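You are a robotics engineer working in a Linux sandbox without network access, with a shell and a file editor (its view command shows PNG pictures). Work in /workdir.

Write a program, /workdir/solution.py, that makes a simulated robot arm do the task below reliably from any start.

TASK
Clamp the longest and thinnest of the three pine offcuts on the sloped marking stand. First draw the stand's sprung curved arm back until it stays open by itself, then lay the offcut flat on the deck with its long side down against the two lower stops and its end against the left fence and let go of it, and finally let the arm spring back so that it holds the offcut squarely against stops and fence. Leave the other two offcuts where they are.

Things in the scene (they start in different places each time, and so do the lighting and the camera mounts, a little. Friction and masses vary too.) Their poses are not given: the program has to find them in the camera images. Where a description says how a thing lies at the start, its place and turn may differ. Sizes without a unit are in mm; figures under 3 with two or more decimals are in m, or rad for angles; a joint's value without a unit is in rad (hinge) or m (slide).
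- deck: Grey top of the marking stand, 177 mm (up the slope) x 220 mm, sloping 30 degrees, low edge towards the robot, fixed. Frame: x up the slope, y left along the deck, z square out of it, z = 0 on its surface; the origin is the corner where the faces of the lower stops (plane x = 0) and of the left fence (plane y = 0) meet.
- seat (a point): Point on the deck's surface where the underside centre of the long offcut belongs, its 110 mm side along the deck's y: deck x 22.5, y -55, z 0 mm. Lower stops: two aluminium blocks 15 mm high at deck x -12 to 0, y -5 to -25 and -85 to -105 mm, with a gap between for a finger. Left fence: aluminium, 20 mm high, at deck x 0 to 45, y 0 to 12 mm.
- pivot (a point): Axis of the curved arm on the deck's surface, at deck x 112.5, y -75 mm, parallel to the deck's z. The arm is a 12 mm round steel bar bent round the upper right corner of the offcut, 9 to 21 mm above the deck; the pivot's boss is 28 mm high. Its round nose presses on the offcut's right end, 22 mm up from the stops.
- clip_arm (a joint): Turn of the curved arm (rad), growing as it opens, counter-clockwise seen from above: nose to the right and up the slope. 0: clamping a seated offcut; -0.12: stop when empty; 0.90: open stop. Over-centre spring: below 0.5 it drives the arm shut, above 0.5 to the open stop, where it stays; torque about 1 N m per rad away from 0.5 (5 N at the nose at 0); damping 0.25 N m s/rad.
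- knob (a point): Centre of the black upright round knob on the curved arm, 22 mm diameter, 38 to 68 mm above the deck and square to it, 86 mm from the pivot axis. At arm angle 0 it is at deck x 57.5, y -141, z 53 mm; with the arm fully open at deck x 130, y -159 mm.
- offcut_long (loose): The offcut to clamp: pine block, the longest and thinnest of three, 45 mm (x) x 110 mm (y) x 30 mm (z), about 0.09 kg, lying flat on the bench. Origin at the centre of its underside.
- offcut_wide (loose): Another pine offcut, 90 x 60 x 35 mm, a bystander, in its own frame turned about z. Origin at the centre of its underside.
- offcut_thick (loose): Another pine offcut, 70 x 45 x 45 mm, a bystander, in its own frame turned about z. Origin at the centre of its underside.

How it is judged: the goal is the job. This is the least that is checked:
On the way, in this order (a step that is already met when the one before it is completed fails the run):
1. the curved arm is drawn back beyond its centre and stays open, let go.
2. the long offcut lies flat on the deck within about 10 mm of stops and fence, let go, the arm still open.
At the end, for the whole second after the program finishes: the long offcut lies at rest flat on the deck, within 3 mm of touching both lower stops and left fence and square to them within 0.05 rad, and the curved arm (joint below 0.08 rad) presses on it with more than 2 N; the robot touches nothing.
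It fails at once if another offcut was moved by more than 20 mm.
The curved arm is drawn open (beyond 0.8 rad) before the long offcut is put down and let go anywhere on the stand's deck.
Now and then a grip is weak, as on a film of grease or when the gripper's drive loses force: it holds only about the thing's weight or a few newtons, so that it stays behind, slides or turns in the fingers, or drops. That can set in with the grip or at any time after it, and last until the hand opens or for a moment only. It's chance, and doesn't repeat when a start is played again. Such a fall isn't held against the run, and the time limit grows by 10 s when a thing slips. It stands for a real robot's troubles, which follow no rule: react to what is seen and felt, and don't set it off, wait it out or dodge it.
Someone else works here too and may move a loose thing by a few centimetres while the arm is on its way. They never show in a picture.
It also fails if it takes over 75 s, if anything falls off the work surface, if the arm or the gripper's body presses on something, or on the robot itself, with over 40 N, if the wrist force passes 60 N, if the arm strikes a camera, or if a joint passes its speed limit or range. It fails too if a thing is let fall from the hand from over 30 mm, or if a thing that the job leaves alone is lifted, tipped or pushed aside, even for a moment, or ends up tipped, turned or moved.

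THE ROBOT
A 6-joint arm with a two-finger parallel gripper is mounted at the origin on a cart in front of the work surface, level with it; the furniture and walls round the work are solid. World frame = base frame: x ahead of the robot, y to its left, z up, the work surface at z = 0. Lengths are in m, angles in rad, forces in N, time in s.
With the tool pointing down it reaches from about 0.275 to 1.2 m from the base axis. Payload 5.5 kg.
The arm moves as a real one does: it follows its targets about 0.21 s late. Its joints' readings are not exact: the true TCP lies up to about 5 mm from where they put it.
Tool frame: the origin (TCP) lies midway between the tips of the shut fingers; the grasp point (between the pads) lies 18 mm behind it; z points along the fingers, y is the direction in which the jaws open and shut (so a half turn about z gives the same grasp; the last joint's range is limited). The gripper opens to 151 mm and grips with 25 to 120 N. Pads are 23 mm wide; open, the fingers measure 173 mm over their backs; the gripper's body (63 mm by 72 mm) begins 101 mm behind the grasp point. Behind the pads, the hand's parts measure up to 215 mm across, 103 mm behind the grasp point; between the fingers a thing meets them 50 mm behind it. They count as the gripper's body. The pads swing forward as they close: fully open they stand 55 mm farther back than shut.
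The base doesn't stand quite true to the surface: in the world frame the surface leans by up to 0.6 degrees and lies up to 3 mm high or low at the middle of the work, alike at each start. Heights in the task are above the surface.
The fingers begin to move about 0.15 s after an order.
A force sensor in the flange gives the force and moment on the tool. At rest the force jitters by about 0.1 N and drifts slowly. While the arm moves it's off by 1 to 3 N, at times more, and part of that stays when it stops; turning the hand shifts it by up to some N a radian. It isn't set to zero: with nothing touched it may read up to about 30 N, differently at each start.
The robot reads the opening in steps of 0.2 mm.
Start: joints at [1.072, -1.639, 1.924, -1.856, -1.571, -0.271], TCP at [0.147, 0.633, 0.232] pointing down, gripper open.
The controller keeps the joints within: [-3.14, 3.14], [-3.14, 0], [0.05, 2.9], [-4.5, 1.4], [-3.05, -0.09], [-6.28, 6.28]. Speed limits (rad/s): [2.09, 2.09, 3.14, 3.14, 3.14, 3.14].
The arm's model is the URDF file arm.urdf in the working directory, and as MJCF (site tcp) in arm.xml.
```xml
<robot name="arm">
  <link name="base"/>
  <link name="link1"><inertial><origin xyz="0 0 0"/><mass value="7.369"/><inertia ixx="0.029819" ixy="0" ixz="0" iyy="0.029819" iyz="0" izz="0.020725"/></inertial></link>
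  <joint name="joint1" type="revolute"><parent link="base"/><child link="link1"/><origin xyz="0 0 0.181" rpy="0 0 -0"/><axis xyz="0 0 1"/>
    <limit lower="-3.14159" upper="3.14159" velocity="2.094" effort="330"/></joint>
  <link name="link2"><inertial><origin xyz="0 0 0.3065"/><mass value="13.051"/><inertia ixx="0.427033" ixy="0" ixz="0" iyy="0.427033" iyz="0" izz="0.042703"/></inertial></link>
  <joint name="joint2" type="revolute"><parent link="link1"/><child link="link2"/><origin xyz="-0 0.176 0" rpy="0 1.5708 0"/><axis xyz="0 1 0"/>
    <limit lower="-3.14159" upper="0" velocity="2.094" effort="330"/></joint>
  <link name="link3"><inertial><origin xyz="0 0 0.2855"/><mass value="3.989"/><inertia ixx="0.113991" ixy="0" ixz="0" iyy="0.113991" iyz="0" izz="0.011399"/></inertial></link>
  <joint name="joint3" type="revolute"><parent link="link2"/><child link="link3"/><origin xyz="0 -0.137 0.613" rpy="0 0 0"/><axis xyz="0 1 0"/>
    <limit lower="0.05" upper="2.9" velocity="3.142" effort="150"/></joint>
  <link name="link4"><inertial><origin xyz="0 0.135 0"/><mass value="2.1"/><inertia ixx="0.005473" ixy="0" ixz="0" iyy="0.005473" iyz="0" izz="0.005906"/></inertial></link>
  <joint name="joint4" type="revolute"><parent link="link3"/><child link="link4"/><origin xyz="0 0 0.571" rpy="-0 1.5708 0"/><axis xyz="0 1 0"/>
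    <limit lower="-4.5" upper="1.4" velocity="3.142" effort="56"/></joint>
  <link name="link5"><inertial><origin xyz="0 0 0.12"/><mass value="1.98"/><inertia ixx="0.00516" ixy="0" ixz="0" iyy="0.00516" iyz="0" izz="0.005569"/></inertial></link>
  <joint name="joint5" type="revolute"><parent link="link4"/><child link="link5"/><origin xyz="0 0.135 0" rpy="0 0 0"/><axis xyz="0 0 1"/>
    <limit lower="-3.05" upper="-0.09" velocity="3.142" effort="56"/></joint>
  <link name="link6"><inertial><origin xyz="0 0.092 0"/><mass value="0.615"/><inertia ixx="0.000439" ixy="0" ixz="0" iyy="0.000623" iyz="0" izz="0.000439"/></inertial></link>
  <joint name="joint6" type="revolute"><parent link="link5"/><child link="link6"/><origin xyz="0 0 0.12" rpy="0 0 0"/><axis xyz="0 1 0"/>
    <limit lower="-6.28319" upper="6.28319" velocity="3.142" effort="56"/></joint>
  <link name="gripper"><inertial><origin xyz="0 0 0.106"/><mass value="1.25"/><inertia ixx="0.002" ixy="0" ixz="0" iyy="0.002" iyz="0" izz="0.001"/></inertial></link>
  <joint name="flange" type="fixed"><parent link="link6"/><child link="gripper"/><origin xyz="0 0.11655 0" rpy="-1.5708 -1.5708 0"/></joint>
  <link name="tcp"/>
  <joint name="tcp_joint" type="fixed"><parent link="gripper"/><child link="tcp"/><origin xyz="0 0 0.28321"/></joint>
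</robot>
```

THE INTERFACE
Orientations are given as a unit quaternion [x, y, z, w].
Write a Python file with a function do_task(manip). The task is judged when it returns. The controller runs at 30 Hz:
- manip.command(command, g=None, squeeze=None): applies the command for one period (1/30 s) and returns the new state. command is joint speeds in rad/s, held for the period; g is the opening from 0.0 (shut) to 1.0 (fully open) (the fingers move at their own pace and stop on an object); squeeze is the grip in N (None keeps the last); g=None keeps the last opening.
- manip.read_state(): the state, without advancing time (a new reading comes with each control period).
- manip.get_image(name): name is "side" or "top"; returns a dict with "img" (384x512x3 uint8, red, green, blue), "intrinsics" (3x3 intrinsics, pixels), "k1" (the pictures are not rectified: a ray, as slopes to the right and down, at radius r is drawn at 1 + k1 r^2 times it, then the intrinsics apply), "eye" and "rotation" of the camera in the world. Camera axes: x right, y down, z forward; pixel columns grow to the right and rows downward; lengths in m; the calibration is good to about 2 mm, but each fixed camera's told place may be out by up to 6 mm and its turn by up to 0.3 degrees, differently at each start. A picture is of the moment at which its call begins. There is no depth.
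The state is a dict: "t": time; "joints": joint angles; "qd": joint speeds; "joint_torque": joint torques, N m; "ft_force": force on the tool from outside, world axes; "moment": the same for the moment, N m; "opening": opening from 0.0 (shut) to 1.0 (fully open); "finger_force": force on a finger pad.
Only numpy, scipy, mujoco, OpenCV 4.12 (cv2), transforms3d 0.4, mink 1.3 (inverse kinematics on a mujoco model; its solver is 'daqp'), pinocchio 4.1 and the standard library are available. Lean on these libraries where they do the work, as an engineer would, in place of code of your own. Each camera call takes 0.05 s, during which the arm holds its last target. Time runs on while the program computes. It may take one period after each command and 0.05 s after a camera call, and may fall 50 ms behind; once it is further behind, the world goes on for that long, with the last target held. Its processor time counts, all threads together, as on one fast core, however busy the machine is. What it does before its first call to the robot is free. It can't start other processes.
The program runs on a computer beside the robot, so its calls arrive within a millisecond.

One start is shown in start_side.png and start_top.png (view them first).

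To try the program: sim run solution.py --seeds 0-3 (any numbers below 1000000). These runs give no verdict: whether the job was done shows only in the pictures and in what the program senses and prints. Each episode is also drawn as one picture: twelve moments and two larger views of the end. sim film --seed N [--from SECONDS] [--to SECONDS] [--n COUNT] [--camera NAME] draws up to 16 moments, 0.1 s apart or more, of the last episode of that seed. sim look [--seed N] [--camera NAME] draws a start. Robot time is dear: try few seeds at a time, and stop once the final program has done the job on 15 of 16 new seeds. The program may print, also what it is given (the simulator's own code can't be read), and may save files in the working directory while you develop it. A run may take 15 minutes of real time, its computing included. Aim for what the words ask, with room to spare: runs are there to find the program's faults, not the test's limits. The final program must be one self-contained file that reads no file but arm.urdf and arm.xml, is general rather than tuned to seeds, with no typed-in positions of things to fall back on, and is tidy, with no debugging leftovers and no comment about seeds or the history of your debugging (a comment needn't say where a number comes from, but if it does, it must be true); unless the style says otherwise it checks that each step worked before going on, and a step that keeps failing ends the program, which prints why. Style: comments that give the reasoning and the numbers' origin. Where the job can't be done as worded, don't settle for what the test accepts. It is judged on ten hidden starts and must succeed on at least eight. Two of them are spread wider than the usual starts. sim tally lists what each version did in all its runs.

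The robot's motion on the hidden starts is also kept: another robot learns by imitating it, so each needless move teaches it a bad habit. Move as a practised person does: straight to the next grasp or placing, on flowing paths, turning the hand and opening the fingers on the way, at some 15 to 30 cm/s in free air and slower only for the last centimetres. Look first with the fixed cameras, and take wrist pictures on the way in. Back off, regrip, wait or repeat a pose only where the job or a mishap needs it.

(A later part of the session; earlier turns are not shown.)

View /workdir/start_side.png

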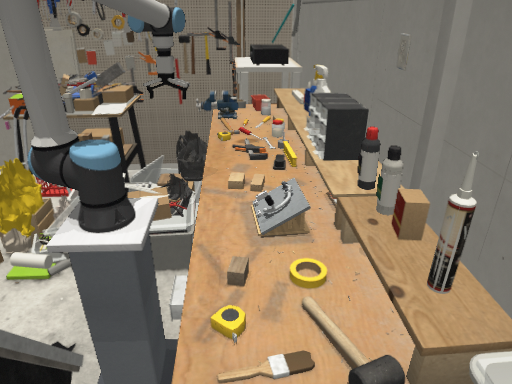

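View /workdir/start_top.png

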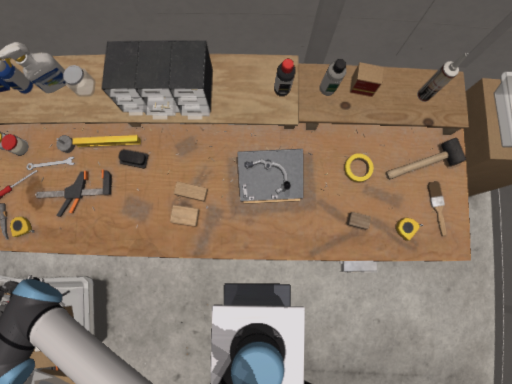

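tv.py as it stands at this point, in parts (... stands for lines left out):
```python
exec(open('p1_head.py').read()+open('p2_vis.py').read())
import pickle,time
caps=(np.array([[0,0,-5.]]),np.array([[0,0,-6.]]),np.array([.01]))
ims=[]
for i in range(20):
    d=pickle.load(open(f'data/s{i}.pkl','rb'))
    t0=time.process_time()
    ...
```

View /workdir/pics/film_23_0.png

```bash
cd /workdir; cat > lib.py <<'E'
exec(open('p1_head.py').read()+open('p2_vis.py').read()+open('p3_arm.py').read())
import pickle,sys
np.set_printoptions(suppress=True,linewidth=200,precision=1)
class Fake:
    def __init__(s,st): s.st=st
    def read_state(s): return s.st
def load(seed):
    log,shots,notes=pickle.load(open(f'logs/s{seed}.pkl','rb'))
    return log,shots,notes,Robot(Fake(shots[0][1]))
E
cat > tr.py <<'E'
exec(open('lib.py').read())
log,shots,notes,r=load(sys.argv[1]);t0,t1,k=map(float,sys.argv[2:5])
deck=[v for t,n,v in notes if n=='deck'][0];D=inverse(deck)
q=r.target.copy();f0=log[0][2]['ft_force'];pt=-1
for i,(c,g,s) in enumerate(log):
    q=q+c*DT
    if t0<=s['t']<=t1 and i%k==0:
        T=r.forward(s['joints'])
        print('%.2f'%s['t'],'tgt',apply(D,r.forward(q)[:3,3])*1e3,'act',apply(D,T[:3,3])*1e3,'F',(s['ft_force']-f0)@deck[:3,:3],'g %.1f %.1f ff %.1f'%(g*151,s['opening']*151,s['finger_force']),[n for t,n,v in notes if pt<=t<s['t']] or '')
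        pt=s['t']
E
python3 tr.py 0 0 13 3;python3 tr.py 0 13 20.5 1
```

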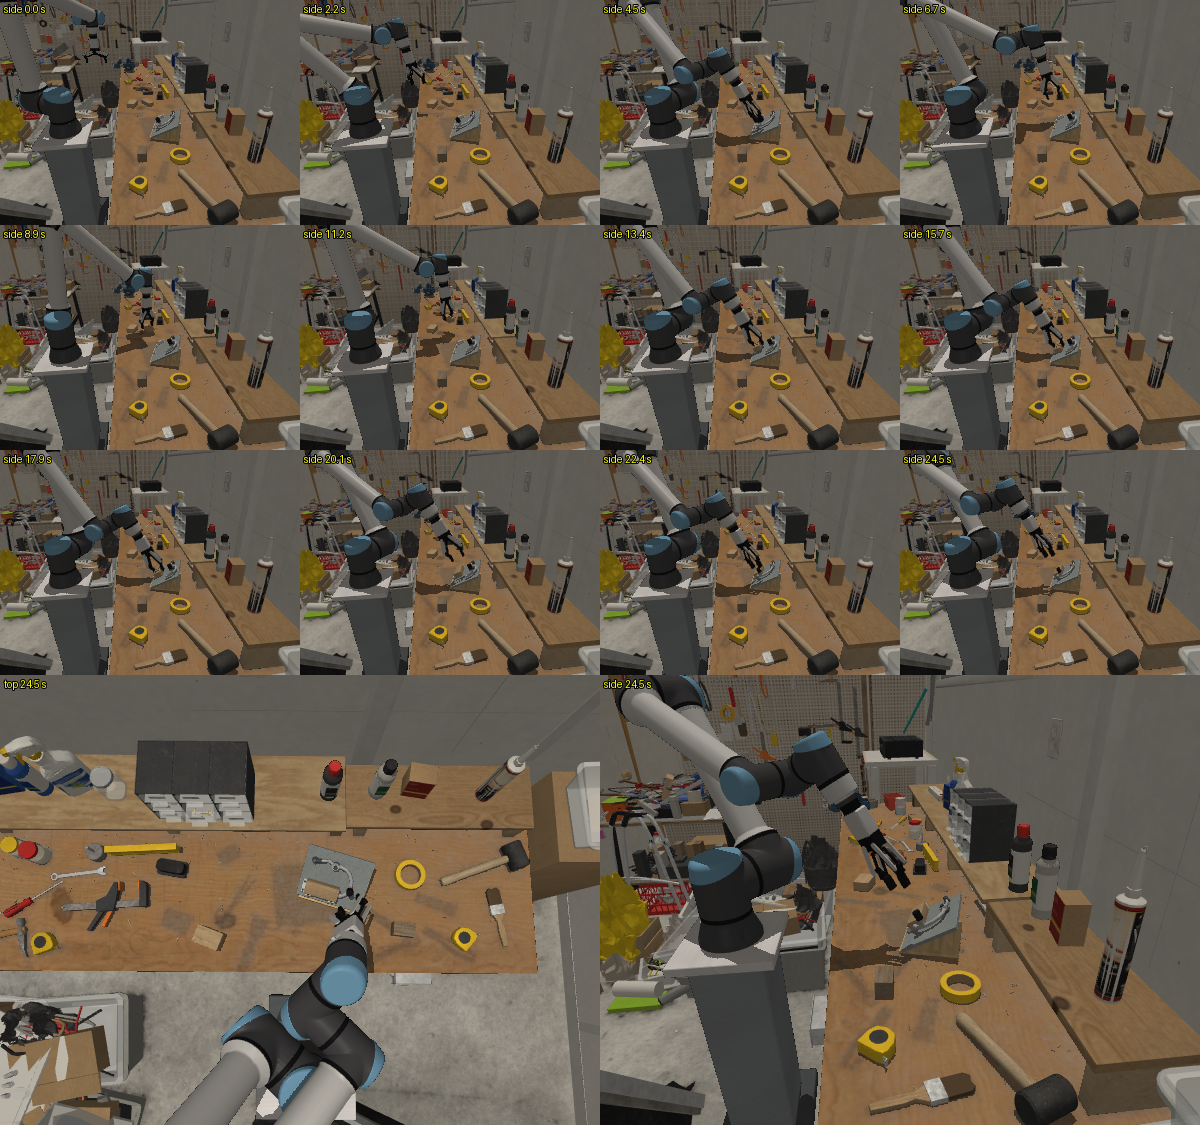

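```text
0.31 tgt [-417.3  474.7  474.2] act [-417.4  474.8  474.2] F [0. 0. 0.] g 151.0 151.0 ff 0.0 ['deck', 'sh', 'long']
0.41 tgt [-414.5  471.1  472.1] act [-417.3  474.7  474.2] F [-0.4 -0.1  0.6] g 150.4 151.0 ff 0.0 
0.51 tgt [-404.3  458.2  464.4] act [-415.9  473.   473.1] F [-1.6  1.2  0.4] g 148.4 150.8 ff 0.0 
0.61 tgt [-389.8  439.3  453.3] act [-410.6  466.4  469.1] F [-1.3  1.5  1. ] g 145.4 149.4 ff 0.0 
0.71 tgt [-374.9  420.   441.8] act [-400.6  454.   461.8] F [-1.8  0.3  1.3] g 142.3 146.8 ff 0.0 
0.81 tgt [-360.   400.6  430.4] act [-387.8  437.9  452.3] F [-1.2 -0.3  0.4] g 139.3 143.7 ff 0.0 
0.91 tgt [-345.1  381.2  419. ] act [-373.8  419.9  441.7] F [-0.6 -0.4 -1.1] g 136.2 140.7 ff 0.0 
1.01 tgt [-330.2  361.8  407.5] act [-359.1  401.1  430.6] F [ 0.4  1.2 -1. ] g 133.2 137.6 ff 0.0 
1.11 tgt [-315.4  342.4  396.1] act [-344.3  382.   419.2] F [ 0.2  1.3 -1. ] g 130.1 134.6 ff 0.0 
1.21 tgt [-300.5  323.   384.6] act [-329.5  362.7  407.8] F [ 1.2  1.9 -1.2] g 127.1 131.5 ff 0.0 
1.31 tgt [-285.6  303.7  373.2] act [-314.6  343.3  396.4] F [-1.3  0.6  0.3] g 124.0 128.5 ff 0.0 
1.41 tgt [-270.7  284.3  361.7] act [-299.7  324.   384.9] F [ 0.4  1.9 -0.7] g 120.9 125.4 ff 0.0 
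1.51 tgt [-255.8  264.9  350.3] act [-284.8  304.6  373.5] F [ 2.   1.2 -1.4] g 117.9 122.4 ff 0.0 
1.61 tgt [-240.9  245.5  338.8] act [-269.9  285.3  362. ] F [1.8 1.8 0. ] g 114.8 119.3 ff 0.0 
1.71 tgt [-226.1  226.1  327.4] act [-255.   265.9  350.5] F [ 2.4  0.8 -1. ] g 111.8 116.3 ff 0.0 
1.81 tgt [-211.2  206.8  315.9] act [-240.1  246.5  339. ] F [ 1.5  0.6 -1.1] g 108.7 113.2 ff 0.0 
1.91 tgt [-196.3  187.4  304.5] act [-225.3  227.2  327.5] F [ 3.1 -0.2 -1. ] g 105.7 110.2 ff 0.0 
2.01 tgt [-181.5  168.   293. ] act [-210.4  207.8  316. ] F [ 3.  -0.3 -0.7] g 102.6 107.1 ff 0.0 
2.11 tgt [-166.6  148.7  281.6] act [-195.6  188.5  304.6] F [ 2.8  0.6 -0.7] g 99.5 103.9 ff 0.0 
2.21 tgt [-151.8  129.3  270.1] act [-180.8  169.2  293.1] F [ 0.8 -0.6  0.8] g 96.5 100.8 ff 0.0 
2.31 tgt [-136.9  110.   258.7] act [-166.1  149.9  281.6] F [4.1 1.  0.6] g 93.4 97.8 ff 0.0 
2.41 tgt [-122.    90.6  247.2] act [-151.3  130.7  270.1] F [ 3.9 -0.1 -1.5] g 90.4 94.7 ff 0.0 
2.51 tgt [-107.2   71.3  235.8] act [-136.5  111.4  258.6] F [ 2.7 -1.8 -1.2] g 87.3 91.7 ff 0.0 
2.61 tgt [-92.3  51.9 224.3] act [-121.7   92.2  247.1] F [ 4.  -0.9 -1.2] g 84.3 88.6 ff 0.0 
2.71 tgt [-77.4  32.5 212.9] act [-106.9   72.9  235.6] F [ 3.3  0.3 -1.7] g 81.2 85.6 ff 0.0 
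2.81 tgt [-62.5  13.2 201.4] act [-92.1  53.7 224.2] F [ 4.3 -0.8 -1.5] g 78.1 82.5 ff 0.0 
2.91 tgt [-47.6  -6.2 190. ] act [-77.2  34.4 212.7] F [ 5.6 -1.5 -1.6] g 75.1 79.5 ff 0.0 
3.01 tgt [-32.7 -25.6 178.6] act [-62.3  15.1 201.2] F [ 3.8 -3.1  0.2] g 72.0 76.4 ff 0.0 
3.11 tgt [-17.8 -45.  167.2] act [-47.4  -4.2 189.8] F [ 5.7  0.8 -1.4] g 69.0 73.4 ff 0.0 
3.21 tgt [ -2.9 -64.4 155.7] act [-32.5 -23.6 178.4] F [ 5.1 -2.2 -0.7] g 65.9 70.3 ff 0.0 
3.31 tgt [ 12.  -83.8 144.3] act [-17.5 -43.1 167. ] F [ 6.4 -2.3 -2. ] g 62.9 67.3 ff 0.0 
3.41 tgt [  26.6 -102.9  132.5] act [ -2.6 -62.5 155.6] F [ 4.6 -2.2  0.4] g 59.9 64.2 ff 0.0 
3.51 tgt [  39.2 -119.5  118.4] act [ 12.3 -81.9 144.1] F [ 6.  -0.7 -1.9] g 57.3 61.2 ff 0.0 
3.61 tgt [  46.8 -129.5  102.1] act [  26.2 -100.1  131.6] F [ 4.8 -2.2 -2.2] g 55.7 58.3 ff 0.0 
3.71 tgt [  49.5 -133.2   87.8] act [  37.2 -114.9  117.4] F [ 7.2 -3.8 -0.5] g 55.1 56.3 ff 0.0 
3.81 tgt [  50.  -133.9   76.7] act [  44.1 -124.7  102.9] F [ 7.  -3.2 -1.6] g 55.0 55.3 ff 0.0 
3.91 tgt [  50.1 -134.    66.6] act [  47.6 -129.9   89.8] F [ 6.9 -1.8 -1.5] g 55.0 55.1 ff 0.0 
4.01 tgt [  50.1 -134.    56.7] act [  49.2 -132.3   78.1] F [ 6.2 -1.2 -0.4] g 55.0 55.1 ff 0.0 ['arc']
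4.11 tgt [  51.3 -135.1   48.6] act [  49.9 -133.4   67.5] F [ 7.2 -2.2 -0.4] g 53.9 55.1 ff 0.0 
4.21 tgt [  55.7 -139.1   45.3] act [  50.6 -134.4   58.1] F [ 6.9 -1.5 -1.2] g 50.1 54.7 ff 0.0 
4.31 tgt [  62.5 -144.5   45. ] act [  52.7 -136.5   51.4] F [ 5.2 -1.4 -2.1] g 44.5 52.0 ff 0.0 
4.41 tgt [  70.  -149.4   45. ] act [  57.1 -140.2   47.8] F [ 4.1 -0.4 -0.3] g 38.9 47.2 ff 0.0 
4.51 tgt [  78.  -153.4   45. ] act [  62.7 -144.2   46. ] F [-4.5  3.4  8.5] g 34.2 41.7 ff 5.1 
4.61 tgt [  86.4 -156.6   45. ] act [  68.9 -148.4   45. ] F [-8.2  1.   9.1] g 32.2 36.4 ff 5.4 
4.71 tgt [  95.  -158.9   45. ] act [  76.4 -152.5   44.6] F [-7.7 -3.3  7.1] g 32.0 32.9 ff 5.0 
4.81 tgt [ 103.9 -160.2   45. ] act [  84.7 -155.8   44.5] F [-8.1 -5.5  2.5] g 32.7 32.1 ff 4.3 
4.91 tgt [ 112.7 -160.7   45.1] act [  93.3 -158.3   44.5] F [-5.5 -4.8 -1.7] g 38.1 32.1 ff 3.5 ['leave']
5.01 tgt [ 120.1 -160.5   47.8] act [ 102.4 -159.6   44.7] F [-1.7 -0.2 -4.5] g 48.6 34.8 ff 1.8 
5.11 tgt [ 123.1 -160.3   57.8] act [ 111.1 -160.    46.2] F [-1.7 -0.4 -1.6] g 55.0 42.7 ff 0.4 
5.21 tgt [ 123.3 -160.2   72.2] act [ 117.4 -160.3   51.3] F [-0.2 -0.9 -2.1] g 56.2 52.6 ff 0.0 
5.36 tgt [ 122.8 -159.    87.1] act [ 121.7 -160.3   64.6] F [-0.2  0.3 -0.2] g 56.9 56.1 ff 0.0 
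5.46 tgt [ 120.6 -153.4  101.5] act [ 122.5 -159.7   75.3] F [-1.1 -0.8 -0.5] g 57.7 56.5 ff 0.0 
5.56 tgt [ 115.  -139.5  112.3] act [ 121.8 -156.8   87.8] F [-0.2 -0.5  0.4] g 58.8 57.3 ff 0.0 
5.71 tgt [ 106.2 -118.   117.7] act [ 117.4 -144.3  104.5] F [ 0.8 -1.6  0.1] g 60.0 58.7 ff 0.0 
5.81 tgt [ 96.2 -93.6 120. ] act [ 112.4 -131.8  111.2] F [-0.6 -0.5  0.1] g 61.1 59.4 ff 0.0 
5.91 tgt [ 86.1 -69.  121.9] act [ 105.1 -113.6  115.6] F [-0.3 -1.4  0.3] g 62.3 60.6 ff 0.0 
6.06 tgt [ 76.  -44.3 123.8] act [ 91.8 -80.8 119.7] F [-1.3  1.9 -0.5] g 63.5 62.2 ff 0.0 
6.16 tgt [ 66.  -19.7 125.7] act [ 83.9 -61.9 121.7] F [-2.6 -0.7  1. ] g 64.6 63.0 ff 0.0 
6.26 tgt [ 55.9   5.  127.7] act [ 75.5 -41.2 123.4] F [-2.9 -2.1  0.9] g 65.8 64.0 ff 0.0 
6.36 tgt [ 45.8  29.7 129.6] act [ 66.3 -18.5 125.2] F [-2.2 -1.5  0.5] g 66.9 65.2 ff 0.0 
6.51 tgt [ 35.7  54.3 131.5] act [ 53.1  13.5 127.9] F [-4.8 -2.1  1.2] g 68.1 66.9 ff 0.0 
6.61 tgt [ 25.6  79.  133.4] act [ 44.9  33.5 129.5] F [-3.7 -1.5  0.6] g 69.3 67.5 ff 0.0 
6.71 tgt [ 15.5 103.6 135.4] act [ 35.9  55.7 131.2] F [-1.3 -0.5  1.1] g 70.4 68.7 ff 0.0 
6.86 tgt [  5.4 128.3 137.3] act [ 22.2  89.2 133.9] F [-2.5 -0.6  2.1] g 71.6 70.3 ff 0.0 
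6.96 tgt [ -4.7 153.  139.2] act [ 14.2 108.7 135.4] F [-4.2 -2.6  2. ] g 72.7 71.1 ff 0.0 
7.06 tgt [-14.8 177.6 141.1] act [  5.4 130.2 137.1] F [-4.  -1.8  2.6] g 73.9 72.2 ff 0.0 
7.21 tgt [-24.9 202.3 143.1] act [ -8.5 164.7 139.8] F [-4.8  0.3  2. ] g 75.1 73.8 ff 0.0 
7.31 tgt [-35. 227. 145.] act [-16.6 184.1 141.4] F [-4.1 -1.9  1.6] g 76.2 74.6 ff 0.0 
7.41 tgt [-45.4 251.4 146.2] act [-25.1 204.9 143. ] F [-5.1 -1.6  2.8] g 77.4 75.6 ff 0.0 
7.51 tgt [-57.  274.1 144. ] act [-34.4 227.6 144.5] F [-5.3 -1.4  2.4] g 78.4 76.8 ff 0.0 
7.66 tgt [-69.8 291.6 135.7] act [-48.6 258.4 144.1] F [-5.  -2.5  3.1] g 79.3 78.5 ff 0.0 
7.76 tgt [-82.  301.8 122.6] act [-58.2 275.  140.4] F [-4.4 -1.3  4.5] g 79.8 78.9 ff 0.0 
7.86 tgt [-91.9 305.9 108.7] act [-69.3 288.6 132.3] F [-3.1 -1.3  4. ] g 79.9 79.5 ff 0.0 
8.01 tgt [-100.   306.9   95.7] act [-84.9 300.6 115.9] F [-5.9 -2.5  2.7] g 80.0 79.9 ff 0.0 
8.11 tgt [-106.5  307.    84.4] act [-92.4 304.2 105.9] F [-4.7 -2.2  3.5] g 80.0 79.9 ff 0.0 
8.21 tgt [-111.2  307.    76.5] act [-99.3 305.9  95.4] F [-6.1 -2.4  4.6] g 80.0 80.1 ff 0.0 
8.36 tgt [-114.7  307.    70.3] act [-107.8  306.7   81.9] F [-5.3 -4.2  2.2] g 80.0 80.1 ff 0.0 
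8.46 tgt [-118.2  307.    64.3] act [-111.5  306.9   75.8] F [-5.1 -2.5  3.3] g 80.0 80.1 ff 0.0 
8.56 tgt [-121.6  307.    58.3] act [-114.7  307.    70.1] F [-5.1 -2.5  3.4] g 80.0 80.1 ff 0.0 
8.66 tgt [-125.   307.    52.5] act [-118.1  307.    64.3] F [-5.5 -3.9  2.6] g 80.0 80.1 ff 0.0 
8.76 tgt [-127.3  307.    48.5] act [-121.5  307.    58.5] F [-4.3 -1.7  2. ] g 80.0 80.1 ff 0.0 
8.86 tgt [-128.   307.    47.4] act [-124.5  307.    53.5] F [-5.8 -2.7  2.5] g 80.0 80.1 ff 0.0 
8.96 tgt [-128.   307.    47.3] act [-126.4  306.9   50.2] F [-5.4 -3.7  2.9] g 0.0 80.1 ff 0.0 ['close']
9.06 tgt [-128.   307.    47.3] act [-127.4  306.9   48.6] F [-6.1 -3.5  3.1] g 0.0 73.6 ff 0.0 
9.16 tgt [-128.   307.    47.3] act [-127.8  307.    47.9] F [-5.4 -3.   2.9] g 0.0 57.7 ff 0.0 
9.26 tgt [-128.   307.    47.3] act [-127.6  307.1   47.7] F [1.4 0.2 5.9] g 0.0 43.7 ff 41.8 
9.36 tgt [-128.   307.    47.3] act [-127.4  307.3   47.6] F [-2.2 -4.  12.2] g 0.0 43.7 ff 42.7 
9.46 tgt [-128.   307.    47.3] act [-127.4  307.3   47.6] F [-1.9 -4.4 13.3] g 0.0 43.7 ff 42.8 
9.56 tgt [-128.   307.    47.3] act [-127.4  307.3   47.6] F [-1.7 -4.3 13.7] g 0.0 43.7 ff 42.8 
9.66 tgt [-128.   307.    47.3] act [-127.4  307.3   47.6] F [-1.8 -4.9 13.7] g 0.0 43.7 ff 42.9 
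9.76 tgt [-128.   307.    47.3] act [-127.4  307.3   47.6] F [-1.8 -4.9 14. ] g 0.0 43.7 ff 42.9 
9.86 tgt [-128.   307.    47.3] act [-127.4  307.3   47.6] F [-2.3 -4.9 14. ] g 0.0 43.7 ff 42.9 
9.96 tgt [-127.4  307.    48.4] act [-127.4  307.3   47.6] F [-1.9 -4.6 12.4] g 0.0 43.7 ff 42.9 ['lift']
10.06 tgt [-123.6  307.    54.9] act [-127.5  307.    48. ] F [-5.7 -2.1  2.2] g 0.0 43.7 ff 41.7 
10.16 tgt [-116.7  307.1   66.7] act [-126.2  306.8   51. ] F [-6.4 -1.8  1.2] g 0.0 43.7 ff 41.7 
10.26 tgt [-109.2  307.1   79.7] act [-122.   306.9   58. ] F [-7.3 -3.1  1.4] g 0.0 43.7 ff 41.7 
10.36 tgt [-101.7  307.    92.6] act [-116.   307.    68.2] F [-5.6 -3.8  1.7] g 0.0 43.7 ff 41.7 
10.46 tgt [-94.  306.1 105.5] act [-109.   307.    79.9] F [-6.2 -1.8  0.7] g 0.0 43.7 ff 41.7 
10.56 tgt [-85.6 302.8 117.6] act [-101.6  306.7   92.2] F [-5.2 -2.2  2. ] g 0.0 43.7 ff 41.7 
10.66 tgt [-76.6 294.6 127.6] act [-93.6 305.  104.6] F [-3.9 -2.9  1.6] g 0.0 43.7 ff 41.7 
10.76 tgt [-68.  280.6 132.8] act [-85.1 300.3 115.9] F [-5.8 -2.9  4. ] g 0.0 43.7 ff 41.7 
10.86 tgt [-60.7 262.1 132.6] act [-76.3 291.3 124.6] F [-5.9 -2.   2.7] g 0.0 43.7 ff 41.7 
10.96 tgt [-54.5 241.7 129.2] act [-68.2 277.6 129.1] F [-4.2 -0.7  1.1] g 0.0 43.7 ff 41.7 
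11.06 tgt [-48.7 221.  125. ] act [-60.9 260.4 129.6] F [-4.2 -1.   2.3] g 0.0 43.7 ff 41.7 
11.16 tgt [-42.9 200.2 120.7] act [-54.5 241.3 127.5] F [-7.  -0.6  1.2] g 0.0 43.7 ff 41.7 
11.26 tgt [-37.1 179.5 116.5] act [-48.4 221.2 124.2] F [-5.1 -2.7  2.1] g 0.0 43.7 ff 41.7 
11.36 tgt [-31.3 158.8 112.2] act [-42.5 200.7 120.3] F [-4.7 -2.2  1.3] g 0.0 43.7 ff 41.7 
11.46 tgt [-25.5 138.  108. ] act [-36.7 180.1 116.2] F [-3.8 -1.5 -0.8] g 0.0 43.7 ff 41.7 
11.56 tgt [-19.7 117.3 103.7] act [-30.9 159.4 111.9] F [-4.5 -1.3  1.4] g 0.0 43.7 ff 41.7 
11.66 tgt [-13.9  96.6  99.5] act [-25.1 138.7 107.7] F [-2.7 -1.4  0.9] g 0.0 43.7 ff 41.7 
11.76 tgt [-8.1 75.8 95.2] act [-19.3 118.  103.4] F [-2.7 -1.5  1.2] g 0.0 43.7 ff 41.7 
11.86 tgt [-2.3 55.1 91. ] act [-13.5  97.3  99.1] F [-3.7 -1.4  1. ] g 0.0 43.7 ff 41.7 
11.96 tgt [ 3.5 34.4 86.7] act [-7.7 76.6 94.8] F [-1.9 -0.  -1.7] g 0.0 43.7 ff 41.7 
12.06 tgt [ 9.3 13.6 82.5] act [-2.  55.9 90.6] F [-3.1  1.4 -1.1] g 0.0 43.7 ff 41.7 
12.16 tgt [15.1 -7.1 78.2] act [ 3.8 35.2 86.3] F [-2.7  0.7 -1.3] g 0.0 43.7 ff 41.7 
12.26 tgt [ 20.8 -27.7  73.6] act [ 9.6 14.5 82. ] F [-2.9  2.  -0.2] g 0.0 43.7 ff 41.7 
12.36 tgt [ 26.  -46.1  66.6] act [15.4 -6.1 77.5] F [-1.2  1.4 -1.5] g 0.0 43.7 ff 41.7 
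12.56 tgt [ 29.3 -58.1  55.7] act [ 24.7 -40.8  65.6] F [-1.4  0.5 -1.4] g 0.0 43.7 ff 41.7 ['pre']
12.66 tgt [ 30.4 -62.4  44.6] act [ 27.2 -49.9  60.5] F [ 0.3 -0.2 -0.4] g 0.0 43.7 ff 41.7 
12.76 tgt [ 30.5 -63.   36.4] act [ 29.  -56.3  53. ] F [-0.3  0.3 -0.1] g 0.0 43.7 ff 41.7 
12.86 tgt [ 30.5 -63.   29.5] act [ 29.8 -60.   44.8] F [-0.6 -0.6 -1.1] g 0.0 43.7 ff 41.7 
12.96 tgt [ 30.5 -63.   22.9] act [ 30.2 -61.7  37.1] F [ 0.7 -0.3 -0.6] g 0.0 43.7 ff 41.7 
13.03 tgt [ 30.5 -63.   19.4] act [ 30.3 -62.3  32.3] F [ 0.3 -0.8 -1.4] g 0.0 43.7 ff 41.7 ['deck', 'sh', 'long', 'arc', 'leave', 'close', 'lift', 'pre']
13.06 tgt [ 30.5 -63.   18.3] act [ 30.3 -62.5  30.1] F [ 0.4  0.6 -1.1] g 0.0 43.7 ff 41.7 
13.09 tgt [ 30.5 -63.   17.6] act [ 30.4 -62.6  27.9] F [-0.   0.9 -1.3] g 0.0 43.7 ff 41.7 
13.12 tgt [ 30.5 -63.   17.2] act [ 30.4 -62.7  25.9] F [-0.1  0.1 -0.5] g 0.0 43.7 ff 41.7 
13.16 tgt [ 30.5 -63.   17. ] act [ 30.3 -62.8  24.1] F [ 0.2  0.4 -1.3] g 0.0 43.7 ff 41.7 
13.19 tgt [ 30.5 -63.   17. ] act [ 30.3 -62.8  22.6] F [ 0.   0.6 -1.1] g 0.0 43.7 ff 41.7 
13.22 tgt [ 30.5 -63.   17. ] act [ 30.3 -62.9  21.3] F [-0.2 -0.5 -1.4] g 0.0 43.7 ff 41.7 
13.26 tgt [ 30.5 -63.   17. ] act [ 30.3 -62.9  20.3] F [-0.6 -0.2 -1.7] g 0.0 43.7 ff 41.7 
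13.29 tgt [ 30.5 -63.   17. ] act [ 30.3 -62.9  19.5] F [-0.5 -0.6 -1.7] g 0.0 43.7 ff 41.7 
13.32 tgt [ 30.5 -63.   17. ] act [ 30.3 -63.   18.8] F [-0.5 -0.9 -1.1] g 0.0 43.7 ff 41.7 
13.36 tgt [ 30.5 -63.   17. ] act [ 30.3 -63.   18.4] F [-0.6 -0.3 -0.8] g 0.0 43.7 ff 41.7 
13.39 tgt [ 30.5 -63.   17. ] act [ 30.3 -63.   18. ] F [-0.3 -0.2 -0.7] g 0.0 43.7 ff 41.7 
13.43 tgt [ 30.5 -63.   17. ] act [ 30.3 -63.   17.8] F [-0.9  0.2 -0.4] g 0.0 43.7 ff 41.7 
13.56 tgt [ 30.5 -63.   16.7] act [ 30.3 -63.   17.2] F [-1.1 -0.  -0.3] g 0.0 43.7 ff 41.7 ['z']
13.59 tgt [ 30.5 -63.   16.3] act [ 30.3 -63.   17.1] F [-1.   0.2 -0.5] g 0.0 43.7 ff 41.7 
13.62 tgt [ 30.5 -63.   16. ] act [ 30.3 -63.   17. ] F [-1.  -0.2 -0.5] g 0.0 43.7 ff 41.7 
13.66 tgt [ 30.5 -63.   15.7] act [ 30.4 -63.   16.9] F [-0.6 -0.2 -0.6] g 0.0 43.7 ff 41.7 
13.69 tgt [ 30.5 -63.   15.3] act [ 30.4 -63.   16.7] F [-0.5  0.4 -0.3] g 0.0 43.7 ff 41.7 
13.72 tgt [ 30.5 -63.   15. ] act [ 30.4 -63.   16.6] F [-1.1 -0.2 -0.5] g 0.0 43.7 ff 41.7 
13.76 tgt [ 30.5 -63.   14.7] act [ 30.4 -63.   16.3] F [-0.6  0.1 -1. ] g 0.0 43.7 ff 41.7 
13.79 tgt [ 30.5 -63.   14.3] act [ 30.4 -63.   16.1] F [-0.6 -0.1 -0.6] g 0.0 43.7 ff 41.7 
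13.82 tgt [ 30.5 -63.   14. ] act [ 30.4 -63.   15.8] F [-0.6  0.1 -0.7] g 0.0 43.7 ff 41.7 
13.86 tgt [ 30.5 -63.   13.7] act [ 30.4 -63.   15.5] F [-0.7  0.  -0.4] g 0.0 43.7 ff 41.7 
13.89 tgt [ 30.5 -63.   13.3] act [ 30.4 -63.   15.2] F [-0.6  0.8 -0.7] g 0.0 43.7 ff 41.7 
13.93 tgt [ 30.5 -63.   13. ] act [ 30.4 -63.   14.9] F [-0.4  0.  -0.2] g 0.0 43.7 ff 41.7 
13.96 tgt [ 30.5 -63.   12.7] act [ 30.4 -63.   14.6] F [-1.2  0.1  0.6] g 0.0 43.7 ff 41.7 
13.99 tgt [ 30.5 -63.   12.3] act [ 30.4 -63.   14.3] F [-0.6  0.4  0.3] g 0.0 43.7 ff 41.7 
14.03 tgt [ 30.5 -63.   12. ] act [ 30.4 -63.   14. ] F [-0.9  0.4 -0.5] g 0.0 43.7 ff 41.7 
14.06 tgt [ 30.5 -63.   11.7] act [ 30.4 -63.   13.6] F [-0.8  1.  -0.3] g 0.0 43.7 ff 41.7 
14.09 tgt [ 30.5 -63.   11.3] act [ 30.4 -63.   13.3] F [-0.9  0.5 -0.3] g 0.0 43.7 ff 41.7 
14.12 tgt [ 30.5 -63.   11. ] act [ 30.4 -63.   13. ] F [-0.7  0.7 -0.5] g 0.0 43.7 ff 41.7 
14.16 tgt [ 30.5 -63.   10.7] act [ 30.4 -63.   12.6] F [-0.5  0.7 -0.6] g 0.0 43.7 ff 41.7 
14.19 tgt [ 30.5 -63.   10.3] act [ 30.4 -63.   12.3] F [-0.3  0.2 -0.5] g 0.0 43.7 ff 41.7 
14.22 tgt [ 30.5 -63.   10. ] act [ 30.4 -63.   12. ] F [-0.6  0.8 -0.5] g 0.0 43.7 ff 41.7 
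14.26 tgt [ 30.5 -63.    9.7] act [ 30.4 -63.   11.6] F [-0.7  0.3 -0.6] g 0.0 43.7 ff 41.7 
< truncated lines 158-182 >
...[0.1 0.3 0.5] g 0.0 43.7 ff 41.8 
15.12 tgt [ 30.4 -63.    5.8] act [ 30.5 -63.    5.4] F [-0.5  0.2 -0.3] g 0.0 43.7 ff 41.7 
15.16 tgt [ 30.4 -63.    5.8] act [ 30.4 -63.    5.5] F [-0.7  0.  -1. ] g 0.0 43.7 ff 41.7 
15.19 tgt [ 30.4 -63.    5.8] act [ 30.3 -63.    5.5] F [-0.3  0.4 -0.7] g 0.0 43.7 ff 41.7 
15.22 tgt [ 30.4 -63.    5.8] act [ 30.3 -63.    5.6] F [-0.2  0.  -0.4] g 0.0 43.7 ff 41.7 
15.26 tgt [ 30.4 -63.    5.8] act [ 30.2 -63.    5.6] F [-0.4 -0.2 -0.7] g 0.0 43.7 ff 41.7 
15.29 tgt [ 30.4 -63.    5.8] act [ 30.2 -63.    5.7] F [-0.4  0.2 -0.8] g 0.0 43.7 ff 41.7 
15.32 tgt [ 30.4 -63.    5.8] act [ 30.2 -63.    5.7] F [-0.3 -0.1 -0.9] g 0.0 43.7 ff 41.7 
15.36 tgt [ 30.4 -63.    5.8] act [ 30.2 -63.    5.7] F [-0.2 -0.3 -1. ] g 0.0 43.7 ff 41.7 
15.39 tgt [ 30.4 -63.    5.8] act [ 30.2 -63.    5.7] F [-0.3 -0.3 -0.9] g 0.0 43.7 ff 41.7 
15.43 tgt [ 30.  -63.    5.8] act [ 30.2 -63.    5.7] F [ 0.  -0.2 -0.8] g 0.0 43.7 ff 41.7 ['x']
15.46 tgt [ 29.7 -63.    5.8] act [ 30.2 -63.    5.7] F [ 0.1  0.  -0.8] g 0.0 43.7 ff 41.7 
15.49 tgt [ 29.4 -63.    5.8] act [ 30.2 -63.    5.8] F [-0.3 -0.3 -1. ] g 0.0 43.7 ff 41.7 
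15.53 tgt [ 29.  -63.    5.8] act [ 30.1 -63.    5.8] F [-0.5 -0.4 -1. ] g 0.0 43.7 ff 41.7 
15.56 tgt [ 28.7 -63.    5.8] act [ 30.  -63.    5.8] F [-0.1 -0.8 -0.9] g 0.0 43.7 ff 41.7 
15.59 tgt [ 28.4 -63.    5.8] act [ 29.8 -63.    5.8] F [ 0.  -0.5 -1. ] g 0.0 43.7 ff 41.7 
15.62 tgt [ 28.  -63.    5.8] act [ 29.6 -63.    5.8] F [ 0.5  0.3 -1.5] g 0.0 43.7 ff 41.7 
15.66 tgt [ 27.7 -63.    5.8] act [ 29.3 -63.    5.8] F [ 0.4  0.1 -2.2] g 0.0 43.7 ff 41.7 
15.69 tgt [ 27.4 -63.    5.8] act [ 29.  -63.    5.8] F [ 0.3  0.2 -1.7] g 0.0 43.7 ff 41.7 
15.72 tgt [ 27.  -63.    5.8] act [ 28.8 -63.    5.8] F [ 0.7  0.5 -1.5] g 0.0 43.7 ff 41.7 
15.76 tgt [ 26.7 -63.    5.8] act [ 28.5 -63.    5.8] F [ 0.8  0.8 -1.7] g 0.0 43.7 ff 41.7 
15.79 tgt [ 26.4 -63.    5.8] act [ 28.2 -63.    5.8] F [ 0.3  0.9 -1.8] g 0.0 43.7 ff 41.7 
15.82 tgt [ 26.  -63.    5.8] act [ 27.8 -63.    5.8] F [-0.2  0.4 -1.6] g 0.0 43.7 ff 41.7 
15.86 tgt [ 25.7 -63.    5.8] act [ 27.5 -63.    5.8] F [-0.3  0.4 -1.2] g 0.0 43.7 ff 41.7 
15.89 tgt [ 25.4 -63.    5.8] act [ 27.2 -63.    5.8] F [-0.2  0.5 -1.3] g 0.0 43.7 ff 41.7 
15.93 tgt [ 25.  -63.    5.8] act [ 26.9 -63.    5.8] F [-0.6  1.  -1.6] g 0.0 43.7 ff 41.7 
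15.96 tgt [ 24.7 -63.    5.8] act [ 26.6 -63.    5.8] F [-0.3  0.9 -1.2] g 0.0 43.7 ff 41.7 
15.99 tgt [ 24.4 -63.    5.8] act [ 26.4 -63.    5.8] F [ 2.3  1.  -1.2] g 0.0 43.7 ff 41.7 
16.02 tgt [ 24.  -63.    5.8] act [ 26.3 -63.    5.9] F [ 3.8  0.8 -1.7] g 0.0 43.7 ff 41.6 
16.06 tgt [ 26.8 -63.    5.9] act [ 26.2 -63.    5.9] F [ 5.   1.2 -2.2] g 0.0 43.7 ff 41.6 ['hit']
16.09 tgt [ 26.8 -63.    5.9] act [ 26.2 -63.    6. ] F [ 5.1  1.4 -1.8] g 0.0 43.7 ff 41.6 
16.12 tgt [ 26.8 -63.    5.9] act [ 26.3 -63.    6. ] F [ 3.9  1.5 -2.2] g 0.0 43.7 ff 41.6 
16.16 tgt [ 26.8 -63.    5.9] act [ 26.3 -63.    6. ] F [ 2.7  1.6 -1.7] g 0.0 43.7 ff 41.7 
16.19 tgt [ 26.8 -63.    5.9] act [ 26.4 -63.    6. ] F [ 2.2  1.4 -1.4] g 0.0 43.7 ff 41.7 
16.23 tgt [ 26.8 -63.    5.9] act [ 26.4 -63.    6. ] F [ 1.3  1.1 -1.1] g 0.0 43.7 ff 41.7 
16.26 tgt [ 26.8 -63.    5.9] act [ 26.4 -63.    5.9] F [ 0.8  1.1 -0.9] g 0.0 43.7 ff 41.7 
16.29 tgt [ 26.8 -63.    5.9] act [ 26.5 -63.    5.9] F [ 0.2  0.8 -0.9] g 0.0 43.7 ff 41.7 
16.32 tgt [ 26.8 -63.    5.9] act [ 26.5 -63.    5.9] F [-0.1  0.6 -0.7] g 0.0 43.7 ff 41.7 
16.36 tgt [ 26.8 -63.    5.9] act [ 26.5 -63.    5.9] F [-0.1  0.9 -0.8] g 0.0 43.7 ff 41.7 
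16.39 tgt [ 26.8 -63.    5.9] act [ 26.5 -63.    5.8] F [-0.4  0.6 -0.7] g 0.0 43.7 ff 41.7 
16.43 tgt [ 26.8 -63.    5.9] act [ 26.5 -63.    5.8] F [-0.5  0.8 -0.8] g 0.0 43.7 ff 41.7 
16.46 tgt [ 26.8 -63.    5.9] act [ 26.6 -63.    5.8] F [-0.1  0.6 -0.9] g 0.0 43.7 ff 41.7 
16.49 tgt [ 26.8 -63.    5.9] act [ 26.6 -63.    5.8] F [-0.2  0.6 -1. ] g 0.0 43.7 ff 41.7 
16.52 tgt [ 26.8 -63.    5.9] act [ 26.6 -63.    5.8] F [-0.3  1.  -0.8] g 0.0 43.7 ff 41.7 
16.56 tgt [ 26.8 -62.7   5.9] act [ 26.6 -63.    5.8] F [-0.4  0.6 -1.1] g 0.0 43.7 ff 41.7 ['y']
16.59 tgt [ 26.8 -62.3   5.9] act [ 26.6 -63.    5.8] F [-0.4  0.5 -1.1] g 0.0 43.7 ff 41.7 
16.62 tgt [ 26.8 -62.    5.9] act [ 26.6 -63.    5.8] F [-0.4  0.7 -1. ] g 0.0 43.7 ff 41.7 
16.66 tgt [ 26.8 -61.7   5.9] act [ 26.6 -62.9   5.8] F [-0.4  0.7 -0.9] g 0.0 43.7 ff 41.7 
16.69 tgt [ 26.8 -61.3   5.9] act [ 26.6 -62.7   5.8] F [-0.9  0.9 -0.9] g 0.0 43.7 ff 41.7 
16.73 tgt [ 26.8 -61.    5.9] act [ 26.7 -62.5   5.8] F [-0.7  1.  -1.3] g 0.0 43.7 ff 41.7 
16.76 tgt [ 26.8 -60.7   5.9] act [ 26.7 -62.3   5.8] F [-0.8  1.  -1.1] g 0.0 43.7 ff 41.7 
16.79 tgt [ 26.8 -60.3   5.9] act [ 26.7 -62.1   5.8] F [-0.8  0.4 -1.9] g 0.0 43.7 ff 41.7 
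16.82 tgt [ 26.8 -60.    5.9] act [ 26.7 -61.8   5.8] F [-0.2  0.7 -1.4] g 0.0 43.7 ff 41.7 
16.86 tgt [ 26.8 -59.7   5.9] act [ 26.7 -61.5   5.8] F [-0.1  0.5 -1.3] g 0.0 43.7 ff 41.7 
16.89 tgt [ 26.8 -59.3   5.9] act [ 26.7 -61.2   5.8] F [ 0.4  0.2 -1.6] g 0.0 43.7 ff 41.7 
16.93 tgt [ 26.8 -59.    5.9] act [ 26.7 -60.9   5.8] F [ 0.3  0.2 -1.8] g 0.0 43.7 ff 41.7 
16.96 tgt [ 26.8 -58.7   5.9] act [ 26.7 -60.6   5.8] F [-0.3 -0.3 -1.5] g 0.0 43.7 ff 41.7 
16.99 tgt [ 26.8 -58.3   5.9] act [ 26.7 -60.3   5.8] F [ 0.2 -0.3 -1.4] g 0.0 43.7 ff 41.7 
17.02 tgt [ 26.8 -58.    5.9] act [ 26.7 -60.    5.8] F [ 0.1 -0.2 -0.9] g 0.0 43.7 ff 41.7 
17.06 tgt [ 26.8 -57.7   5.9] act [ 26.7 -59.7   5.8] F [ 0.4  0.2 -0.9] g 0.0 43.7 ff 41.7 
17.09 tgt [ 26.8 -57.3   5.9] act [ 26.7 -59.3   5.8] F [ 0.5  0.2 -0.5] g 0.0 43.7 ff 41.7 
17.12 tgt [ 26.8 -57.    5.9] act [ 26.7 -59.    5.8] F [ 0.3  0.1 -0.6] g 0.0 43.7 ff 41.7 
17.16 tgt [ 26.8 -56.7   5.9] act [ 26.7 -58.7   5.8] F [-0.1  0.2 -0.6] g 0.0 43.7 ff 41.7 
17.19 tgt [ 26.8 -56.3   5.9] act [ 26.7 -58.3   5.8] F [ 0.1  0.2 -1.1] g 0.0 43.7 ff 41.7 
17.23 tgt [ 26.8 -56.    5.9] act [ 26.7 -58.    5.8] F [-0.  -0.2 -1.3] g 0.0 43.7 ff 41.7 
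17.26 tgt [ 26.8 -55.7   5.9] act [ 26.7 -57.7   5.8] F [-0.1 -0.1 -1.2] g 0.0 43.7 ff 41.7 
17.29 tgt [ 26.8 -55.3   5.9] act [ 26.7 -57.4   5.8] F [-0.1 -0.5 -1.4] g 0.0 43.7 ff 41.7 
17.32 tgt [ 26.8 -55.    5.9] act [ 26.7 -57.    5.8] F [-0.5 -0.2 -1.6] g 0.0 43.7 ff 41.7 
17.36 tgt [ 26.8 -54.7   5.9] act [ 26.7 -56.7   5.8] F [-0.4 -0.6 -1.3] g 0.0 43.7 ff 41.7 
17.39 tgt [ 26.8 -54.3   5.9] act [ 26.7 -56.4   5.8] F [ 0.4 -0.6 -1.6] g 0.0 43.7 ff 41.7 
17.43 tgt [ 26.8 -54.    5.9] act [ 26.7 -56.    5.8] F [-0.3 -0.6 -1.5] g 0.0 43.7 ff 41.7 
17.46 tgt [ 26.8 -53.7   5.9] act [ 26.7 -55.7   5.8] F [-0.4 -0.8 -1.5] g 0.0 43.7 ff 41.7 
17.49 tgt [ 26.8 -53.3   5.9] act [ 26.7 -55.4   5.8] F [-0.3 -1.2 -1.8] g 0.0 43.7 ff 41.7 
17.52 tgt [ 26.8 -53.    5.9] act [ 26.7 -55.    5.8] F [-0.8 -0.8 -1.7] g 0.0 43.7 ff 41.7 
17.56 tgt [ 26.8 -52.7   5.9] act [ 26.7 -54.7   5.8] F [-1.2 -1.1 -2.1] g 0.0 43.7 ff 41.7 
17.59 tgt [ 26.8 -52.3   5.9] act [ 26.7 -54.4   5.8] F [-1.1 -0.5 -2. ] g 0.0 43.7 ff 41.7 
17.62 tgt [ 26.8 -52.    5.9] act [ 26.7 -54.    5.8] F [-1.3 -0.9 -1.8] g 0.0 43.7 ff 41.7 
17.66 tgt [ 26.8 -51.7   5.9] act [ 26.7 -53.9   5.8] F [-1.9 -6.7 -0.9] g 0.0 43.7 ff 41.8 
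17.69 tgt [ 26.7 -54.4   5.8] act [ 26.7 -53.8   5.8] F [-2.2 -9.6 -0.8] g 0.0 43.7 ff 41.8 ['hit']
17.73 tgt [ 26.7 -54.4   5.8] act [ 26.7 -53.8   5.8] F [ -2.6 -10.   -0.5] g 0.0 43.7 ff 41.9 
17.76 tgt [ 26.7 -54.4   5.8] act [ 26.7 -53.9   5.8] F [-2.  -8.4 -0.5] g 0.0 43.7 ff 41.8 
17.79 tgt [ 26.7 -54.4   5.8] act [ 26.7 -53.9   5.8] F [-1.6 -6.6 -1.2] g 0.0 43.7 ff 41.8 
17.82 tgt [ 26.7 -54.4   5.8] act [ 26.7 -54.    5.8] F [-0.8 -4.3 -1.9] g 0.0 43.7 ff 41.7 
17.86 tgt [ 26.7 -54.4   5.8] act [ 26.7 -54.    5.8] F [-1.  -2.5 -2.4] g 0.0 43.7 ff 41.7 
17.89 tgt [ 26.7 -54.4   5.8] act [ 26.7 -54.    5.8] F [-1.1 -1.3 -1.8] g 0.0 43.7 ff 41.7 
17.93 tgt [ 26.7 -54.4   5.8] act [ 26.6 -54.1   5.8] F [-1.1 -0.7 -1.8] g 0.0 43.7 ff 41.7 
17.96 tgt [ 26.7 -54.4   5.8] act [ 26.6 -54.1   5.8] F [-1.  -0.4 -1.8] g 0.0 43.7 ff 41.7 
17.99 tgt [ 26.7 -54.4   5.8] act [ 26.6 -54.1   5.8] F [-0.9 -0.2 -1.5] g 0.0 43.7 ff 41.7 
18.02 tgt [ 26.7 -54.4   5.8] act [ 26.5 -54.2   5.8] F [-0.4 -0.2 -1.4] g 0.0 43.7 ff 41.7 
18.06 tgt [ 26.7 -54.4   5.8] act [ 26.5 -54.2   5.8] F [-0.7 -0.3 -1.9] g 0.0 43.7 ff 41.7 
18.09 tgt [ 26.7 -54.4   5.8] act [ 26.5 -54.3   5.8] F [-0.8 -0.4 -1.3] g 0.0 43.7 ff 41.7 
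18.12 tgt [ 26.7 -54.4   5.8] act [ 26.5 -54.3   5.8] F [-0.6 -0.  -1.5] g 0.0 43.7 ff 41.7 
18.16 tgt [ 26.7 -54.4   5.8] act [ 26.5 -54.3   5.8] F [-0.6 -0.2 -1.5] g 0.0 43.7 ff 41.7 
18.19 tgt [ 26.7 -54.4   5.8] act [ 26.5 -54.3   5.8] F [-0.7 -0.3 -1.4] g 65.0 43.7 ff 41.7 ['open']
18.23 tgt [ 26.7 -54.4   5.8] act [ 26.5 -54.4   5.8] F [-0.6 -0.5 -1.6] g 65.0 43.7 ff 41.7 
18.26 tgt [ 26.7 -54.4   5.8] act [ 26.5 -54.4   5.8] F [-0.5 -0.3 -1.5] g 65.0 43.7 ff 41.7 
18.29 tgt [ 26.7 -54.4   5.8] act [ 26.5 -54.4   5.8] F [-0.6 -0.1 -1.7] g 65.0 43.7 ff 41.7 
18.32 tgt [ 26.7 -54.4   5.8] act [ 26.5 -54.4   5.8] F [-0.7 -0.4 -1.4] g 65.0 45.1 ff 1.4 
18.36 tgt [ 26.7 -54.4   5.8] act [ 26.6 -54.4   5.8] F [-0.2 -0.2 -0.5] g 65.0 50.0 ff 0.0 
18.39 tgt [ 26.7 -54.4   5.8] act [ 26.6 -54.4   5.8] F [-0.1 -0.5 -0.6] g 65.0 55.3 ff 0.0 
18.43 tgt [ 26.7 -54.4   5.8] act [ 26.6 -54.4   5.8] F [-0.1 -0.2 -0.4] g 65.0 60.8 ff 0.0 
18.46 tgt [ 26.7 -54.4   5.8] act [ 26.7 -54.4   5.8] F [-0.2 -0.3 -0.7] g 65.0 64.4 ff 0.0 
18.49 tgt [ 26.7 -54.4   5.8] act [ 26.7 -54.4   5.8] F [ 0.  -0.3 -0.7] g 65.0 65.0 ff 0.0 
18.52 tgt [ 26.7 -54.4   5.8] act [ 26.7 -54.4   5.8] F [-0.  -0.4 -0.5] g 65.0 65.0 ff 0.0 
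18.56 tgt [ 26.7 -54.4   5.8] act [ 26.7 -54.4   5.8] F [-0.3 -0.5 -0.6] g 65.0 65.0 ff 0.0 
18.59 tgt [ 26.7 -54.4   5.8] act [ 26.7 -54.4   5.8] F [-0.  -0.3 -0.5] g 65.0 65.0 ff 0.0 
18.62 tgt [ 26.7 -54.4   5.8] act [ 26.7 -54.4   5.8] F [-0.3 -0.4 -1.1] g 65.0 65.0 ff 0.0 
18.66 tgt [ 26.7 -54.4   5.8] act [ 26.7 -54.4   5.8] F [-0.1 -0.3 -1.2] g 65.0 65.0 ff 0.0 
18.69 tgt [ 26.7 -54.4   5.9] act [ 26.7 -54.4   5.8] F [-0.2 -0.5 -0.8] g 65.0 65.0 ff 0.0 
18.73 tgt [ 26.7 -54.4   6.2] act [ 26.7 -54.4   5.8] F [-0.2 -0.2 -0.7] g 65.0 65.0 ff 0.0 
18.76 tgt [ 26.7 -54.4   7.1] act [ 26.7 -54.4   5.9] F [-0.2 -0.2 -0.7] g 65.0 65.0 ff 0.0 
18.79 tgt [ 26.7 -54.4   8.7] act [ 26.7 -54.4   5.9] F [ 0.1 -0.3 -1. ] g 65.0 65.0 ff 0.0 
18.82 tgt [ 26.7 -54.4  11.1] act [ 26.6 -54.4   6.1] F [-0.2 -0.  -1.2] g 65.0 65.0 ff 0.0 
18.86 tgt [ 26.8 -54.4  14.4] act [ 26.6 -54.4   6.5] F [ 0.1  0.2 -1.2] g 65.0 65.0 ff 0.0 
18.89 tgt [ 26.8 -54.4  18.5] act [ 26.6 -54.4   7.2] F [ 1.1 -0.2 -1.7] g 65.0 65.0 ff 0.0 
18.93 tgt [ 26.8 -54.4  23.1] act [ 26.6 -54.4   8.4] F [ 1.1 -0.1 -1.9] g 65.0 65.0 ff 0.0 
18.96 tgt [ 26.8 -54.4  27.9] act [ 26.6 -54.4  10. ] F [ 0.9  0.  -2. ] g 65.0 65.0 ff 0.0 
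18.99 tgt [ 26.8 -54.4  32.8] act [ 26.6 -54.4  12.2] F [ 0.  -0.6 -2.2] g 65.0 65.0 ff 0.0 
19.02 tgt [ 26.8 -54.4  37.7] act [ 26.6 -54.5  14.9] F [ 0.4 -0.2 -1.8] g 65.0 65.0 ff 0.0 
19.06 tgt [ 26.8 -54.4  42.6] act [ 26.7 -54.5  18.1] F [ 0.6 -0.3 -1.4] g 65.0 65.0 ff 0.0 
19.09 tgt [ 26.9 -54.5  47.5] act [ 26.8 -54.5  21.7] F [-0.  -0.4 -1.8] g 65.0 65.0 ff 0.0 
19.12 tgt [ 27.  -54.6  52.4] act [ 26.8 -54.5  25.5] F [ 0.1 -0.6 -0.2] g 65.0 65.0 ff 0.0 
19.16 tgt [ 27.2 -54.8  57.2] act [ 26.9 -54.5  29.7] F [-0.4 -0.1  0. ] g 65.0 65.0 ff 0.0 
19.19 tgt [ 27.5 -55.1  62.1] act [ 27.  -54.5  34. ] F [-1.1  0.4  0.2] g 64.9 65.0 ff 0.0 
19.23 tgt [ 28.1 -55.7  66.8] act [ 27.2 -54.6  38.4] F [0.3 0.8 0.3] g 64.9 65.0 ff 0.0 
19.26 tgt [ 28.9 -56.5  71.5] act [ 27.3 -54.7  43. ] F [-0.9 -0.  -0.7] g 64.8 65.0 ff 0.0 
19.29 tgt [ 30.  -57.7  75.9] act [ 27.5 -54.9  47.6] F [-1.2 -0.  -0.8] g 64.7 65.0 ff 0.0 
19.32 tgt [ 31.5 -59.2  80.2] act [ 27.9 -55.2  52.2] F [-0.3 -0.3 -1.1] g 64.5 65.0 ff 0.0 
19.36 tgt [ 33.4 -61.1  84.1] act [ 28.3 -55.6  56.8] F [-1.8 -1.  -2.2] g 64.4 64.8 ff 0.0 
19.39 tgt [ 35.5 -63.2  87.7] act [ 29.  -56.2  61.4] F [-0.4  0.7 -0.9] g 64.2 64.8 ff 0.0 
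19.43 tgt [ 38.  -65.7  90.8] act [ 29.8 -57.1  65.8] F [-0.3  1.2 -0.8] g 63.9 64.6 ff 0.0 
19.46 tgt [ 40.7 -68.5  93.5] act [ 30.9 -58.2  70.1] F [-0.7  1.1  0.1] g 63.6 64.6 ff 0.0 
19.49 tgt [ 43.7 -71.5  95.8] act [ 32.2 -59.5  74.3] F [ 0.1  0.7 -0.7] g 63.4 64.4 ff 0.0 
19.52 tgt [ 46.8 -74.6  97.6] act [ 33.8 -61.1  78.1] F [-0.1  0.2 -0.3] g 63.1 64.2 ff 0.0 
19.56 tgt [ 50.  -77.9  99.1] act [ 35.7 -63.   81.7] F [ 0.5  1.  -0.6] g 62.7 64.0 ff 0.0 
19.59 tgt [ 53.3 -81.3 100.2] act [ 37.8 -65.1  84.9] F [-0.9  1.8 -0.4] g 62.4 63.8 ff 0.0 
19.62 tgt [ 56.7 -84.7 101.1] act [ 40.1 -67.5  87.9] F [-0.5  1.5  0.3] g 62.1 63.4 ff 0.0 
19.66 tgt [ 60.1 -88.1 101.9] act [ 42.7 -70.   90.5] F [-1.5  1.7  0.8] g 61.8 63.2 ff 0.0 
19.69 tgt [ 63.5 -91.6 102.6] act [ 45.4 -72.8  92.7] F [-0.5 -0.2 -0.6] g 61.4 62.8 ff 0.0 
19.73 tgt [ 66.9 -95.  103.2] act [ 48.2 -75.6  94.7] F [-0.8  0.7  0.6] g 61.1 62.6 ff 0.0 
19.76 tgt [ 70.3 -98.5 103.9] act [ 51.2 -78.7  96.4] F [-0.7 -0.  -0. ] g 60.8 62.2 ff 0.0 
19.79 tgt [  73.7 -102.   104.5] act [ 54.3 -81.8  97.8] F [-1.4  0.3 -0.1] g 60.5 61.8 ff 0.0 
19.82 tgt [  77.1 -105.4  105.1] act [ 57.4 -85.   99.1] F [-1.4 -0.2 -0.8] g 60.1 61.6 ff 0.0 
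19.86 tgt [  80.6 -108.9  105.8] act [ 60.6 -88.2 100.3] F [-1.3 -0.3 -0.9] g 59.8 61.2 ff 0.0 
19.89 tgt [  84.  -112.3  106.4] act [ 63.8 -91.5 101.2] F [-1.2 -0.3  0. ] g 59.5 61.0 ff 0.0 
19.93 tgt [  87.4 -115.8  107.1] act [ 67.1 -94.8 102.1] F [-0.5 -0.2  0.5] g 59.1 60.6 ff 0.0 
19.96 tgt [  90.8 -119.3  107.7] act [ 70.4 -98.2 103. ] F [-0.3  0.2  0.5] g 58.8 60.2 ff 0.0 
19.99 tgt [  94.2 -122.7  108.3] act [  73.8 -101.6  103.8] F [ 0.4  0.7 -0.4] g 58.5 60.0 ff 0.0 
20.02 tgt [  97.6 -126.2  109. ] act [  77.2 -105.   104.6] F [-0.4  0.3 -0.7] g 58.1 59.6 ff 0.0 
20.06 tgt [ 101.  -129.6  109.6] act [  80.5 -108.4  105.3] F [-1.   0.6 -1.7] g 57.8 59.2 ff 0.0 
20.09 tgt [ 104.5 -133.1  110.2] act [  83.9 -111.9  106. ] F [-0.2  0.3 -1.4] g 57.5 58.9 ff 0.0 
20.12 tgt [ 107.9 -136.6  110.9] act [  87.3 -115.3  106.7] F [-0.4 -0.3 -0.2] g 57.1 58.5 ff 0.0 
20.16 tgt [ 111.3 -140.   111.5] act [  90.7 -118.7  107.4] F [-0.2 -1.1 -0.7] g 56.8 58.3 ff 0.0 
20.19 tgt [ 114.7 -143.5  112.1] act [  94.1 -122.2  108. ] F [-0.5  0.2  0.1] g 56.5 57.9 ff 0.0 
20.32 tgt [ 118.1 -146.9  112.7] act [ 106.4 -134.6  110.5] F [ 0.1 -0.2 -0.7] g 56.2 56.5 ff 0.0 
20.36 tgt [ 121.2 -150.1  113.1] act [ 108.5 -136.8  110.9] F [-1.9 -1.  -0.6] g 55.9 56.5 ff 0.0 
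20.39 tgt [ 124.1 -153.   113.1] act [ 110.4 -138.9  111.2] F [-0.8  0.9  0. ] g 55.6 56.5 ff 0.0 
20.43 tgt [ 126.4 -155.4  112.5] act [ 112.4 -141.   111.6] F [-1.3  0.8 -1.2] g 55.4 56.5 ff 0.0 
20.46 tgt [ 128.1 -157.1  111.2] act [ 114.6 -143.2  111.9] F [-2.   0.6 -0.4] g 55.2 56.3 ff 0.0 
20.49 tgt [ 129.2 -158.2  109.3] act [ 116.9 -145.5  112. ] F [-2.2 -0.1 -0.2] g 55.1 55.9 ff 0.0
```

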